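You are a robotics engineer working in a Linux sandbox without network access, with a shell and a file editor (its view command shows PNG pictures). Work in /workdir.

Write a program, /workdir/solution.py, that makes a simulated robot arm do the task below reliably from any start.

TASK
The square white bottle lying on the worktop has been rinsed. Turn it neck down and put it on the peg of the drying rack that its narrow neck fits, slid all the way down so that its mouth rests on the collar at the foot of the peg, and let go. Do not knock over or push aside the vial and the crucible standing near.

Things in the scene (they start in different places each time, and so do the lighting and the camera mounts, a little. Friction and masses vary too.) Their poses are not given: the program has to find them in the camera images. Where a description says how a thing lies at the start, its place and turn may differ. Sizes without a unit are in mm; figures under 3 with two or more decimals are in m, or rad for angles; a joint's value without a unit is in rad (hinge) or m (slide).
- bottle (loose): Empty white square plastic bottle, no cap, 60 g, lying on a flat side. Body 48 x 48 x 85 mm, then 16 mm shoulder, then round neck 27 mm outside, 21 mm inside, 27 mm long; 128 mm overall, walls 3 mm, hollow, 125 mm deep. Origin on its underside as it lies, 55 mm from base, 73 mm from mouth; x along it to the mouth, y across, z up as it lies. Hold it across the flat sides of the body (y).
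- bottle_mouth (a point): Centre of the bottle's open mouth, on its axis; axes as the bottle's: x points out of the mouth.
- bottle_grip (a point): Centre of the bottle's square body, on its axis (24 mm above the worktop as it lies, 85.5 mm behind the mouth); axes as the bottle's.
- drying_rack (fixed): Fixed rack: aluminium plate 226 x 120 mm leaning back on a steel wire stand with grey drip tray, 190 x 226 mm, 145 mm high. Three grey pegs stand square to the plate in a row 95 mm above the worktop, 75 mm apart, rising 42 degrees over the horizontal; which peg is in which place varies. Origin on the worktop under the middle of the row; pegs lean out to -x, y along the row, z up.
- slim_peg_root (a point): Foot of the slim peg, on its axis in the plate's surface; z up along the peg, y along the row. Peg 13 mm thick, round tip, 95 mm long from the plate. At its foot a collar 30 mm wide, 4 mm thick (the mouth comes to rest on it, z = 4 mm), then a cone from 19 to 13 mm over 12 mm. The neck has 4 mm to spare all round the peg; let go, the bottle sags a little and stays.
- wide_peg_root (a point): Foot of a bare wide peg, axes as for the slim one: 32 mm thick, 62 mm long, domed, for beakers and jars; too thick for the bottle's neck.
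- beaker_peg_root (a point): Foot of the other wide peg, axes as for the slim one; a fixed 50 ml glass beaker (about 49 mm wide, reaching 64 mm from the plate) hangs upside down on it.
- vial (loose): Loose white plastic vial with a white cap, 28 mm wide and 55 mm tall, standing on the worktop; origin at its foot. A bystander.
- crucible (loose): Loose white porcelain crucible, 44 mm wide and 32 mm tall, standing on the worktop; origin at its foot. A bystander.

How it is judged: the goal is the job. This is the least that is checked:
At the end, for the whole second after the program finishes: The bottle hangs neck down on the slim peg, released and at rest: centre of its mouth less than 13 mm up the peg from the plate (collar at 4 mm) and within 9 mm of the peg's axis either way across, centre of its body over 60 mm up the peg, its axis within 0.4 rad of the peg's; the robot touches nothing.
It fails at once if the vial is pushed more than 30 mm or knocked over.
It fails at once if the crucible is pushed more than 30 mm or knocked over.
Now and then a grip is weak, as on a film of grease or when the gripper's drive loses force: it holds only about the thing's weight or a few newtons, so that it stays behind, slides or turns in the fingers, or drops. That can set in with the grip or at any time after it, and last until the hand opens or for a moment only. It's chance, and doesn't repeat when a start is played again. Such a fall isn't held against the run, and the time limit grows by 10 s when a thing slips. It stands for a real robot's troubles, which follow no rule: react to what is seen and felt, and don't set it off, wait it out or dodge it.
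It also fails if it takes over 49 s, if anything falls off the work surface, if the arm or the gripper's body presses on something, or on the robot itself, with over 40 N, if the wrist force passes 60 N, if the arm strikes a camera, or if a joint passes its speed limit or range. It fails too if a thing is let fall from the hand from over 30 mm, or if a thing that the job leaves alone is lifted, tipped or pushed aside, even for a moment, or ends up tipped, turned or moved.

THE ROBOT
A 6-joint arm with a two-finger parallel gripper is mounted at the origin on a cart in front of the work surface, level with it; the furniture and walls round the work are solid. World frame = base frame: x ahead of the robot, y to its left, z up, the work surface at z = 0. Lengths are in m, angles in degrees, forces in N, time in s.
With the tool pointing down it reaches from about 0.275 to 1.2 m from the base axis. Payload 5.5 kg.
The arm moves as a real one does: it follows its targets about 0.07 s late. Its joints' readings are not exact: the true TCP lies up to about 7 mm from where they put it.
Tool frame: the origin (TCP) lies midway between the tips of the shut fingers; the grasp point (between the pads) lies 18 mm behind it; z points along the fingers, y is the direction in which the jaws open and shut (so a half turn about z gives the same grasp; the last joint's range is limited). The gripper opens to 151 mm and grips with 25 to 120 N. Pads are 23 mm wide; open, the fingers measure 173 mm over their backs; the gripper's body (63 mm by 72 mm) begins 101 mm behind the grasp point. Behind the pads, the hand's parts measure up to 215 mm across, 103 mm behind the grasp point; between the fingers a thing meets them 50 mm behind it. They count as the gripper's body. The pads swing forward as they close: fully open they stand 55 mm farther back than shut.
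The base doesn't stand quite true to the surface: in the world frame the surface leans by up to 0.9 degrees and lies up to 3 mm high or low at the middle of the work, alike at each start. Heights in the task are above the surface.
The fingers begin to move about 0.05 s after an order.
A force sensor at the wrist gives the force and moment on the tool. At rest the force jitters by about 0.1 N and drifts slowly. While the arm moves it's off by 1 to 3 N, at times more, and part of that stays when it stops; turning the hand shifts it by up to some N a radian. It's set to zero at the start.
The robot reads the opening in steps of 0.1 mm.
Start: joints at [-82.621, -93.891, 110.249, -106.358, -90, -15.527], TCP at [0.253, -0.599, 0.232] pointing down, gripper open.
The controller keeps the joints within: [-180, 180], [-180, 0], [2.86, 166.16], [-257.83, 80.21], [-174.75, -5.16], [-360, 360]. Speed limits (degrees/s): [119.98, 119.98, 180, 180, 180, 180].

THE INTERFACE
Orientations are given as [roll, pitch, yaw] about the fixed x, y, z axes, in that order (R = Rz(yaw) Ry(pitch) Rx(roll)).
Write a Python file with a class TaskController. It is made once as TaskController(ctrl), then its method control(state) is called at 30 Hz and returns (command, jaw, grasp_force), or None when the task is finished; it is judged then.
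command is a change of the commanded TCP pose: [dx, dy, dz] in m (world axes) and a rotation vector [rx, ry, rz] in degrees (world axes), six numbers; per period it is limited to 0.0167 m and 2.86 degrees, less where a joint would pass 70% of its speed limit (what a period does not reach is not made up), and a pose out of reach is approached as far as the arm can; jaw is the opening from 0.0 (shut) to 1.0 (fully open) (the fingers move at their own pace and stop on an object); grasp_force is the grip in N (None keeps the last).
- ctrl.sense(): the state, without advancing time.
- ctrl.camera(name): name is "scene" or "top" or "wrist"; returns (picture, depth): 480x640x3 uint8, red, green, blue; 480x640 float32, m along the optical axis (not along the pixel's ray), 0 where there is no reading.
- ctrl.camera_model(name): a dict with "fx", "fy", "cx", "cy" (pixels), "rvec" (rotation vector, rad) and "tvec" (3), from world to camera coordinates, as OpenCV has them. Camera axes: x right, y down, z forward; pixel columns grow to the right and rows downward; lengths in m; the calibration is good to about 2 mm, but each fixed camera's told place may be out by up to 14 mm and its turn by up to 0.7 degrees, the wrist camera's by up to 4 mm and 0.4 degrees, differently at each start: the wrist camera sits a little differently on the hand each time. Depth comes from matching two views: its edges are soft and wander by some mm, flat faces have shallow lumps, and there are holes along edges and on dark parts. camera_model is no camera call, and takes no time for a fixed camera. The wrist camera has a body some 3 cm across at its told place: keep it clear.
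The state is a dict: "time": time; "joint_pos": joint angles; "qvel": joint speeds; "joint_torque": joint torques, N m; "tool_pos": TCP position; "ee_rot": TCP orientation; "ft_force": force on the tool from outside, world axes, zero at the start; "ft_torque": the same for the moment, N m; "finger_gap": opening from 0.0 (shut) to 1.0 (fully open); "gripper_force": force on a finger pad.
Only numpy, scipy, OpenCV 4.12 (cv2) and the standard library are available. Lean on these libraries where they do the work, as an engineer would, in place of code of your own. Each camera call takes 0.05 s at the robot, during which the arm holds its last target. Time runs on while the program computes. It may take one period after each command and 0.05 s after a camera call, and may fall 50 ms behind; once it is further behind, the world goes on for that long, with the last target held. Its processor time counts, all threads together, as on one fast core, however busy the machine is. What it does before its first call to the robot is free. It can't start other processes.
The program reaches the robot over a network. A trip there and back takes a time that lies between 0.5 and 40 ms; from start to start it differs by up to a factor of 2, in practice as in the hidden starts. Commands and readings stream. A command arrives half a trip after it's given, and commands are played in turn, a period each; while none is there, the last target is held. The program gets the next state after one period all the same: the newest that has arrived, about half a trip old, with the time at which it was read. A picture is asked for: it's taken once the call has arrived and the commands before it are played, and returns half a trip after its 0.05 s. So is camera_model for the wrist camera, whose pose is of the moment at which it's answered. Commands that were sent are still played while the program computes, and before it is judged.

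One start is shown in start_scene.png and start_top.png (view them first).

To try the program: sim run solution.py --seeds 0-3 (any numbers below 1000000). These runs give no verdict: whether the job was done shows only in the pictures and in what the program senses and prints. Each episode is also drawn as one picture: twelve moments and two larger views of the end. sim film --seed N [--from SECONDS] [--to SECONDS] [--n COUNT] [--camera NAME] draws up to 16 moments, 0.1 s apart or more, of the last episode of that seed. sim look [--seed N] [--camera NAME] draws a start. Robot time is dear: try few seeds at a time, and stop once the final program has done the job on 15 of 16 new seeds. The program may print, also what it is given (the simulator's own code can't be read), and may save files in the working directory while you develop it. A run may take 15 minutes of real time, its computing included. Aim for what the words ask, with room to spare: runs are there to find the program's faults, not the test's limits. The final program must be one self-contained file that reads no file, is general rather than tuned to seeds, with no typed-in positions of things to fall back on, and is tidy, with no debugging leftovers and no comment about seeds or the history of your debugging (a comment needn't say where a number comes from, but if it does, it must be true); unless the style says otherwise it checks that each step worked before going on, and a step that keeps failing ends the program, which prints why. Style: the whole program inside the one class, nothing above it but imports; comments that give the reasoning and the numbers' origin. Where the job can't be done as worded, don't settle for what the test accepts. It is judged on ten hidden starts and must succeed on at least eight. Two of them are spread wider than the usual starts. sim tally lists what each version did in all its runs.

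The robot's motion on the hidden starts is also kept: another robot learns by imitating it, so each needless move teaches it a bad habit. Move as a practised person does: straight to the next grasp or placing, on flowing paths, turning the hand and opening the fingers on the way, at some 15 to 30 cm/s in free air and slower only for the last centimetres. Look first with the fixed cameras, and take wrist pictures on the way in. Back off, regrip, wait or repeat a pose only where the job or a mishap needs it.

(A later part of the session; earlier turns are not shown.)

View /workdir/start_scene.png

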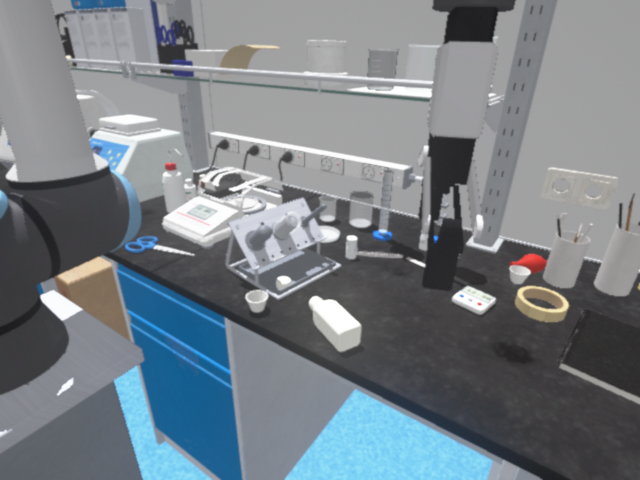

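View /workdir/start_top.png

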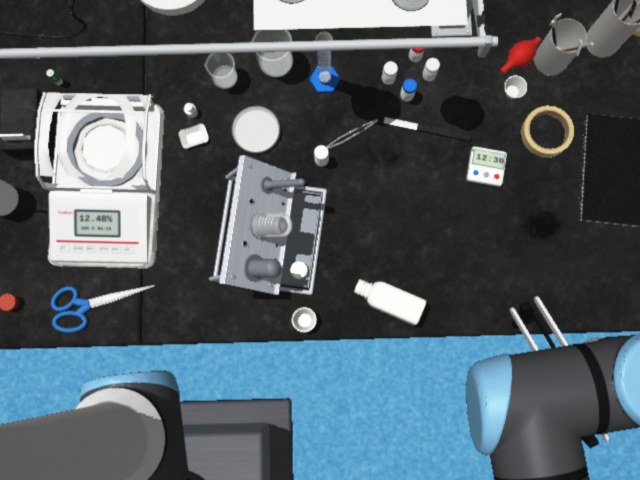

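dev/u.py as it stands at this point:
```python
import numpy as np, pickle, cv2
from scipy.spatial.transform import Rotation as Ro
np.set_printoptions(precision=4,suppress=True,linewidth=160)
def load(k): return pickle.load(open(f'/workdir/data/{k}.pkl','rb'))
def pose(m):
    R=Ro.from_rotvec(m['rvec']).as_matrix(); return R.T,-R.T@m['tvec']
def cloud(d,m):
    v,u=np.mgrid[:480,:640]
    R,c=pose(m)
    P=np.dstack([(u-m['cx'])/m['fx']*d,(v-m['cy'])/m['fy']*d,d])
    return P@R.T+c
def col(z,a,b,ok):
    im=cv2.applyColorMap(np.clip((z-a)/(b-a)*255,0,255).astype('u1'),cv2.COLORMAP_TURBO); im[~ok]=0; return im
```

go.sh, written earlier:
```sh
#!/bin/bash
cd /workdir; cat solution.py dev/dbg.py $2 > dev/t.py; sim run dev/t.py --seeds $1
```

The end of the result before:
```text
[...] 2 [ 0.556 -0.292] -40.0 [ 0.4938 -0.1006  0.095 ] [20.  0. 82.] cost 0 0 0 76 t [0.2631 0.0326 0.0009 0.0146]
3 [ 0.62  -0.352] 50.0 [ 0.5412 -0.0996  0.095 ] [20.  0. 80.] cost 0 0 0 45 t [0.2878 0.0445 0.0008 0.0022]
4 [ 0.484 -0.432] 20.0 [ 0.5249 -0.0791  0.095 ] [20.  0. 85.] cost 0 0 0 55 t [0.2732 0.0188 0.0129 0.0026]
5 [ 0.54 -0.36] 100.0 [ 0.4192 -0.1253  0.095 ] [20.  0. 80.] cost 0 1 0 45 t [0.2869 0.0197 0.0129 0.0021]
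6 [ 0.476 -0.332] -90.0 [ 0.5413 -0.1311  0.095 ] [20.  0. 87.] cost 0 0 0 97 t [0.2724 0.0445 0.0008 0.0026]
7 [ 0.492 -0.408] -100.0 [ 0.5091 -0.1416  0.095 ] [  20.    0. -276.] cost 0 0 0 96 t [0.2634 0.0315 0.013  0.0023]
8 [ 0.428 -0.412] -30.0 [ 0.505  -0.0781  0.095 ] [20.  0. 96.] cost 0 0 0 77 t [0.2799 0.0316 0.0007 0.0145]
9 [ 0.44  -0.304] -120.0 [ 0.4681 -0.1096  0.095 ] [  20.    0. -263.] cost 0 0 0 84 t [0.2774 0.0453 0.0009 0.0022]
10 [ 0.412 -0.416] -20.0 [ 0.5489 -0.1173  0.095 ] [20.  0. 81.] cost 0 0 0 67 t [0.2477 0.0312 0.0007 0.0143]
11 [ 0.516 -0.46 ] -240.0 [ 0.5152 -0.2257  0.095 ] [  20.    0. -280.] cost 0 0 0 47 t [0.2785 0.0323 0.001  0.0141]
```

```bash
cd /workdir; dev/go.sh 0-2
```

```text
seed 0: ran (10.94 s, 0.07 s of it while the program computed)
  peaks (forces smoothed over 0.04 s; joint_speed as a share of its limit): {'wrist_N': 8.47, 'joint_speed': 0.51}
  printed:
    /workdir/data/r0.pkl
      0.00 lean 15.0
      0.00 travel 69 turn -83.0 roll 0.0 crowd 0 len 0.45/0.45
      2.28 fit [ 515.1 -290.2   21.9   -0.8   -0.6 -143.9] area 1.00 moved [-0.5 -2.  -2.1 -0.8 -0.6 -3.9]
      3.62 travel 81 turn -139.0 roll 0.0 crowd 0 len 0.25/0.22
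      6.17 fit [  2.5   0.8   3.6 179.5 -14.4   0. ] area 0.92 moved [ 0.4 -0.8  0.2 -0.5 -0.6 -0. ]
      6.20 peg (array([513. , -99.2,  93.9,   2.3,  42.4,  80.4]), 'moved', array([-5.3, -0.9, -3.4,  0. ,  0.5,  2.5]))
      6.69 fit [  2.3   0.8   3.5 179.8 -14.5   0. ] area 0.91 moved [-0.2  0.1  0.   0.3  0.  -0. ]
      6.72 peg (array([513.5, -99.1,  93.7,   2.3,  42.3,  80.4]), 'moved', array([ 0.3, -0.5, -0.1,  0. , -0.1, -0. ]))
      8.59 push True mouth [4.5 0.1] Fmax [1.6 2.8 1.9] end [-6.1  1.7  1. ]
      9.64 fit [ 502.1 -164.4  138.3    3.    32.1   80.5] area 1.01 moved [ 0.5 -0.2 -0.8  0.6 -1.6  0.5]
      9.64 hung [7.2 1.4] [  0.6 -10.2   0.5]
    Done: the mouth is 7.2 mm up the peg.
      9.64 drift [ 0.3 -0.3 -0.1 -1.1  0.  -0.3] maxstep 0.2445269008640015 2.481194629102445
seed 1: ran (10.92 s, 0.15 s of it while the program computed)
  peaks (forces smoothed over 0.04 s; joint_speed as a share of its limit): {'wrist_N': 7.01, 'joint_speed': 0.51}
  printed:
    /workdir/data/r0.pkl
      0.00 lean 15.0
      0.00 travel 66 turn -63.0 roll 0.0 crowd 0 len 0.43/0.43
      2.18 fit [ 547.8 -353.6   23.6   -0.9   -0.4 -131.8] area 1.01 moved [-1.7 -1.7 -0.4 -0.9 -0.4 -1.8]
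      3.52 travel 77 turn -128.0 roll 0.0 crowd 0 len 0.30/0.26
      5.93 fit [  3.4  -3.2   4.5 179.2 -14.7   0.5] area 0.93 moved [ 1.5  3.2 -0.5 -0.7 -0.3 -0.4]
      5.97 peg (array([433.1, -86.6,  97.4,   1.3,  42. , 101.7]), 'moved', array([-4.9,  9.4, -0.6, -0. , -0. ,  1.5]))
      6.42 fit [  3.5  -3.3   4.6 179.3 -14.6   0.4] area 0.92 moved [ 0.1  0.1 -0.1  0.1 -0.1  0.1]
      6.46 peg (array([432.8, -86. ,  96.5,   1.2,  42.2, 101.6]), 'moved', array([ 1.1,  0.2, -0.2, -0. ,  0.2, -0.1]))
      8.49 push True mouth [2.7 0. ] Fmax [3.4 1.8 1.3] end [-4.9  0.8  0.3]
      9.54 fit [ 444.1 -149.3  140.    -0.9   31.9  100.9] area 1.00 moved [ 0.9  1.4 -0.2 -1.8 -1.7 -0.4]
      9.54 hung [5.  2.3] [ -1.7 -10.3  -0.4]
    Done: the mouth is 5.0 mm up the peg.
      9.54 drift [ 0.4 -0.3 -0.1 -1.   0.4 -0.2] maxstep 0.24688677249823077 2.476256340154968
seed 2: ran (9.74 s, 0.07 s of it while the program computed)
  peaks (forces smoothed over 0.04 s; joint_speed as a share of its limit): {'wrist_N': 7.22, 'joint_speed': 0.32}
  printed:
    /workdir/data/r1.pkl
      0.00 lean 20.0
      0.00 travel 65 turn 117.0 roll 0.0 crowd 0 len 0.42/0.42
      2.15 fit [ 606.8 -353.    20.5    0.3    0.3   49.7] area 1.01 moved [ 4.1 -0.2 -3.5  0.3  0.3 -0.3]
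      3.48 travel 45 turn 30.0 roll 0.0 crowd 0 len 0.27/0.26
      4.83 fit [   1.2    0.4    3.8 -179.2  -20.3   -0.6] area 0.88 moved [-0.6 -0.4 -0.2  0.6  0.3  0.6]
      4.87 peg (array([ 528.8, -105.3,   93.1,    1. ,   42.2,   81.6]), 'moved', array([-4.1, -1.7, -1.5, -0. ,  0.2,  1.1]))
      5.36 fit [   1.     0.3    3.8 -179.3  -20.5    0. ] area 0.92 moved [-0.2  0.1 -0.   0.1  0.1 -0.6]
      5.39 peg (array([ 529. , -105.5,   93.2,    1. ,   42.4,   81.6]), 'moved', array([-0.3, -0.3, -0.1,  0. ,  0.1, -0. ]))
      7.39 push True mouth [3.  0.1] Fmax [1.6 0.8 1. ] end [-5.9  1.7  0.5]
      8.44 fit [ 518.8 -170.1  136.8   -0.2   32.2   81.3] area 1.00 moved [ 0.5  0.4 -1.1 -1.  -1.5 -0. ]
      8.44 hung [5.8 1. ] [ -1.  -10.1  -0. ]
    Done: the mouth is 5.8 mm up the peg.
      8.44 drift [ 0.3 -0.3 -0.1 -1.1  0.1 -0.3] maxstep 0.28368443832241647 2.4693691356457337
seed 0 drawn, picture: /workdir/pics/film_17_0.png
seed 1 drawn, picture: /workdir/pics/film_17_1.png
seed 2 drawn, picture: /workdir/pics/film_17_2.png
3 run
```

View /workdir/pics/film_17_0.png

```bash
cd /workdir/dev; sed -i 's|s.file = f.*print(s.file)|s.file = f"/workdir/data/r{int(time.time())%100000}_{os.getpid()}_{np.random.default_rng().integers(1000)}.pkl"; print(s.file)|' dbg.py; python3 -c "
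from u import *
log,rec=load('r1')
for st,p,ff,c,g in log:
    if c is not None: print('%.2f v %.0f w %.0f'%(st['time'],np.linalg.norm(c[:3])*3e4,np.linalg.norm(c[3:])*30),(st['ft_force']-ff).round(1),round(st['finger_gap']*151,1))
" | awk 'NR%2==0' | pr -3 -t -w 170
```

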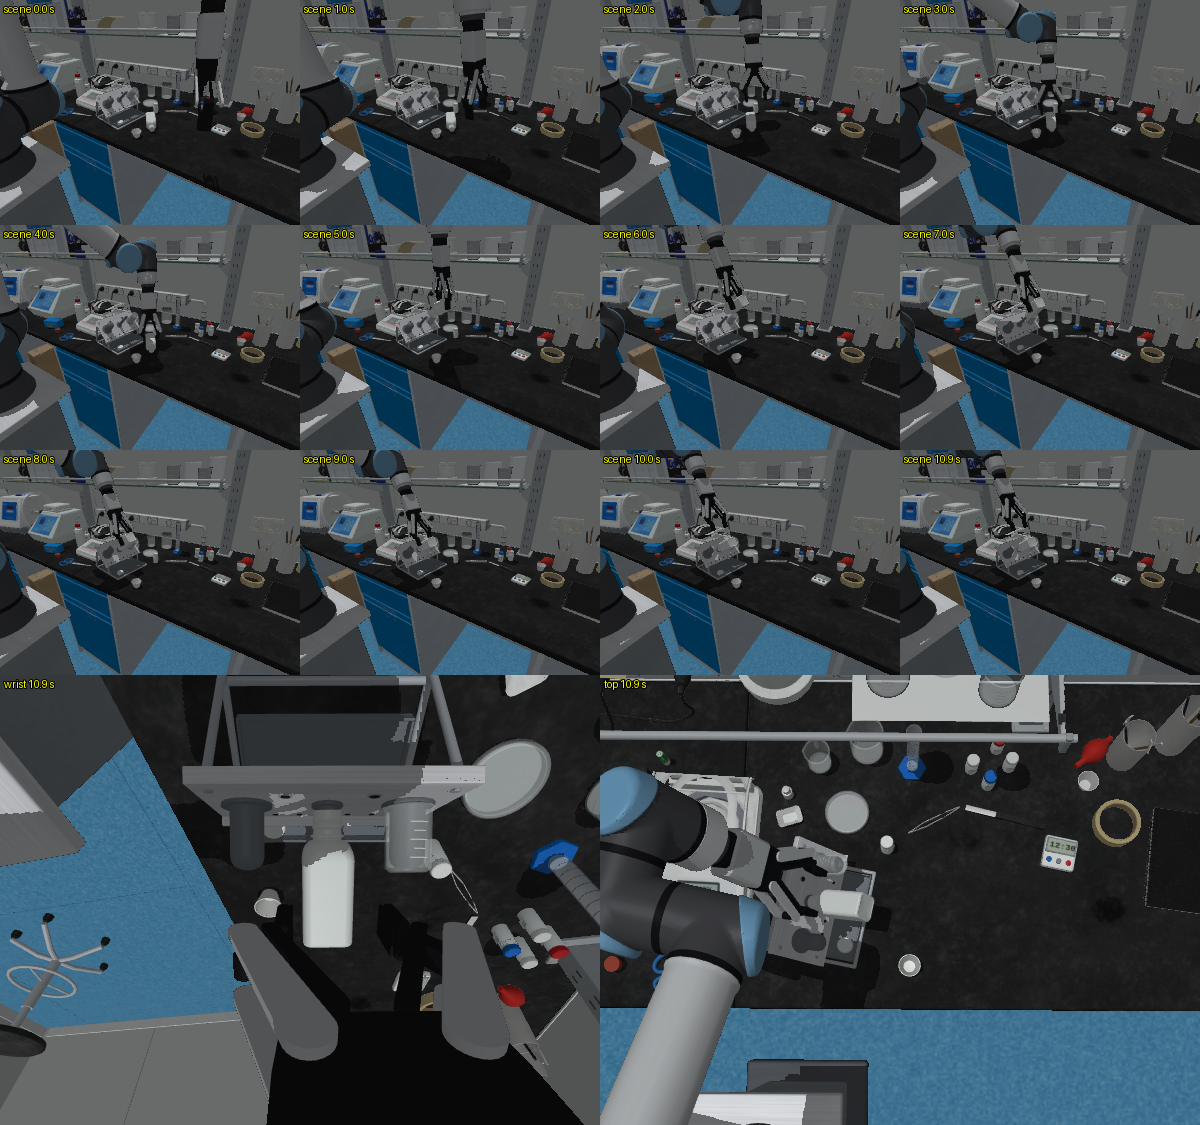

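```text
0.17 v 6 w 2 [-0.1  0.1	 0. ] 151.0			 2.95 v 134 w 0 [-0.4 -0.3  0.4] 74.1			  5.72 v 88 w 0 [ 0.4 -0.7  0.5] 47.4
0.23 v 31 w 9 [-0.3 -0.2 -0. ] 146.6			 3.02 v 99 w 0 [ 0.1 -0.  -0.4] 74.1			  5.79 v 89 w 0 [ 0.1  0.3 -0.7] 47.4
0.30 v 78 w 22 [-0.7 -0.6  0.1] 138.9			 3.08 v 58 w 0 [ 0.3  0.6 -0.7] 74.1			  5.86 v 89 w 0 [-0.5 -1.  -0.3] 47.4
0.37 v 139 w 39 [-1.7 -1.1  0. ] 129.6			 3.15 v 23 w 0 [ 0.7  0.3 -0.3] 74.1			  5.92 v 89 w 0 [-0.8 -0.7  0. ] 47.4
0.43 v 196 w 55 [-1.4 -1.4 -0.6] 118.8			 3.22 v 4 w 0 [-0.2 -0.2 -0.5] 74.1			  5.99 v 89 w 0 [-0.   0.2 -0.6] 47.4
0.50 v 233 w 66 [-0.6 -0.9  0.3] 106.7			 3.28 v 0 w 0 [ 0.1  0.1 -0.1] 72.5			  6.06 v 89 w 0 [-0.5 -0.3  0.5] 47.4
0.57 v 248 w 70 [0.3 1.2 0.4] 93.3			 3.35 v 0 w 0 [ 0.1 -0.1  0.4] 62.3			  6.12 v 89 w 0 [ 0.2  0.  -0.2] 47.4
0.63 v 249 w 70 [-1.2  1.6 -0.2] 80.7			 3.42 v 0 w 0 [-0.  -0.	  0.1] 51.7			  6.19 v 89 w 0 [-0.3  0.2 -0.2] 47.4
0.70 v 250 w 70 [1.7 1.2 0.7] 74.2			 3.48 v 1 w 0 [-0.2 -0.3  0.2] 47.4			  6.26 v 89 w 0 [ 0.2 -1.  -0.1] 47.4
0.77 v 250 w 70 [ 0.6 -0.3 -0.6] 74.1			 3.55 v 15 w 0 [ 0.6 -0.7  1.4] 47.4			  6.33 v 89 w 0 [ 0.   0.3 -0.4] 47.4
0.83 v 251 w 70 [0.5 0.3 0.5] 74.1			 3.62 v 49 w 0 [-0.1 -0.1 -1.2] 47.4			  6.39 v 89 w 0 [-0.2  0.2 -1.1] 47.4
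0.90 v 251 w 70 [1.  0.1 0.7] 74.1			 3.68 v 99 w 0 [-0.2 -0.7 -1.6] 47.4			  6.46 v 88 w 0 [0.1 0.4 0.1] 47.4
0.97 v 251 w 70 [-0.5  1.3  2. ] 74.1			 3.75 v 149 w 0 [-0.3  0.3 -1.8] 47.4			  6.53 v 82 w 0 [ 0.6 -0.5 -0.7] 47.4
1.03 v 252 w 70 [0.3 1.3 0.4] 74.1			 3.82 v 183 w 2 [-0.1  0.4 -1.5] 47.4			  6.59 v 70 w 0 [-0.  -0.  -0.4] 47.4
1.10 v 252 w 70 [0.4 1.	 0.5] 74.1			 3.88 v 198 w 9 [-0.4  0.5 -0.9] 47.4			  6.66 v 43 w 0 [-0.4 -0.1 -0.8] 47.4
1.17 v 252 w 70 [-0.7  0.7  0.1] 74.1			 3.95 v 207 w 24 [ 0.8 -0.5 -0.7] 47.4			  6.72 v 22 w 0 [ 0.5  1.2 -0.9] 47.4
1.23 v 252 w 70 [-0.9  0.4  0.1] 74.1			 4.02 v 228 w 42 [ 0.3 -1.1 -1.9] 47.4			  6.79 v 13 w 0 [ 0.4  0.7 -0.4] 47.4
1.30 v 252 w 70 [ 0.1 -0.1 -0.6] 74.1			 4.08 v 255 w 58 [ 0.5 -2.9 -1.2] 47.4			  6.86 v 12 w 0 [0.2 0.2 0.2] 47.4
1.37 v 252 w 70 [-0.9  0.8 -1.7] 74.1			 4.15 v 275 w 70 [-1.1 -1.1 -0.2] 47.4			  6.92 v 12 w 0 [0.2 0.2 0.4] 47.4
1.43 v 252 w 70 [ 0.1  1.2 -1.4] 74.1			 4.22 v 283 w 74 [ 0.7 -0.5 -0.3] 47.4			  6.99 v 12 w 0 [-0.2 -0.3  0.3] 47.4
1.50 v 252 w 70 [ 0.3  0.7 -0.8] 74.1			 4.28 v 283 w 74 [1.4 0.9 0. ] 47.4			  7.06 v 12 w 0 [0.  0.	 0.1] 47.4
1.57 v 252 w 70 [-1.4  2.4  0.3] 74.1			 4.35 v 283 w 74 [-0.5	0.4 -1. ] 47.4			  7.12 v 12 w 0 [ 0.2 -0.   0.1] 47.4
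1.63 v 252 w 70 [-0.2  1.  -0.3] 74.1			 4.42 v 283 w 74 [-1.4 -0.6 -0.7] 47.4			  7.19 v 12 w 0 [ 0.1 -0.1  0.1] 47.4
1.70 v 251 w 70 [-0.4  0.6 -0.3] 74.1			 4.48 v 282 w 74 [-1.1	1.3  0.9] 47.4			  7.26 v 12 w 0 [-0.3 -0.2  0.1] 47.4
1.77 v 251 w 70 [-0.3  0.3 -0.2] 74.1			 4.55 v 273 w 70 [ 0.2	1.1 -1.2] 47.4			  7.33 v 12 w 0 [-0.4 -0.   0. ] 47.4
1.83 v 249 w 70 [ 0.1  1.1 -0.1] 74.1			 4.62 v 243 w 58 [0.1 0.  1.2] 47.4			  7.39 v 15 w 0 [-2.3 -3.7  4.4] 47.4
1.90 v 234 w 66 [-1.6  0.6  2.3] 74.1			 4.68 v 188 w 42 [-1.1	1.6  0.7] 47.4			  7.46 v 0 w 0 [ 0.5 -0.3  0.7] 48.9
1.97 v 197 w 55 [-0.4  1.9  0.4] 74.1			 4.75 v 118 w 24 [-0.6	2.5 -0.3] 47.4			  7.53 v 0 w 0 [0.3 0.4 0.4] 59.1
2.03 v 140 w 39 [-0.1  1.5 -0.1] 74.1			 4.87 v 55 w 9 [-0.3  0.6 -0.5] 47.4			  7.59 v 2 w 0 [-0.1  0.4  0.1] 61.9
2.10 v 78 w 22 [ 1.   1.  -0.5] 74.1			 4.93 v 17 w 2 [-1.1  0.4 -1.3] 47.4			  7.66 v 27 w 0 [ 0.3  0.3 -0.1] 62.0
2.22 v 32 w 8 [-1.3  1.	  0.5] 74.1			 5.00 v 56 w 2 [-1.1  0.2 -1. ] 47.4			  7.72 v 80 w 0 [ 0.1 -0.3 -1.2] 62.0
2.28 v 71 w 0 [1.1 0.4 0.7] 74.1			 5.07 v 86 w 3 [-0.9 -0.8 -0.5] 47.4			  7.79 v 133 w 0 [-0.3	0.1 -1.5] 62.0
2.35 v 107 w 2 [0.3 0.9 1.3] 74.1			 5.13 v 92 w 3 [-0.7 -1.  -0.7] 47.4			  7.86 v 158 w 0 [-0.9 -0.7 -1. ] 62.0
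2.42 v 126 w 1 [-1.9  0.7  1.4] 74.1			 5.20 v 73 w 2 [-0.   0.1 -1.7] 47.4			  7.92 v 160 w 0 [-0.3 -0.   0. ] 62.0
2.48 v 146 w 0 [-2.1  0.1  1. ] 74.1			 5.27 v 38 w 1 [ 0.3  0.5 -1. ] 47.4			  7.99 v 160 w 0 [-0.6	1.   0.4] 62.0
2.55 v 156 w 0 [-2.2  0.   1. ] 74.1			 5.39 v 9 w 1 [-0.6  0.3 -1. ] 47.4			  8.06 v 160 w 0 [-0.	0.4  1. ] 62.0
2.62 v 157 w 0 [-0.9  0.8  0.4] 74.1			 5.46 v 10 w 2 [-0.2  0.1 -0.6] 47.4			  8.12 v 149 w 0 [0.8 0.6 1. ] 62.0
2.68 v 157 w 0 [-1.4  0.4 -0.1] 74.1			 5.53 v 31 w 3 [-0.9 -0.3 -0.3] 47.4			  8.19 v 109 w 0 [1.  0.1 0.5] 62.0
2.75 v 157 w 0 [-0.4  1.1 -0.8] 74.1			 5.59 v 58 w 2 [-0.7 -0.1  0. ] 47.4			  8.26 v 51 w 0 [0.4 1.	 0.5] 62.0
2.82 v 157 w 0 [-1.3 -0.3 -0.7] 74.1			 5.66 v 79 w 0 [-0.2 -0.7 -0.2] 47.4			  8.32 v 11 w 0 [0.3 0.8 1.1] 62.0
2.88 v 153 w 0 [-1.2  0.9 -0. ] 74.1
```

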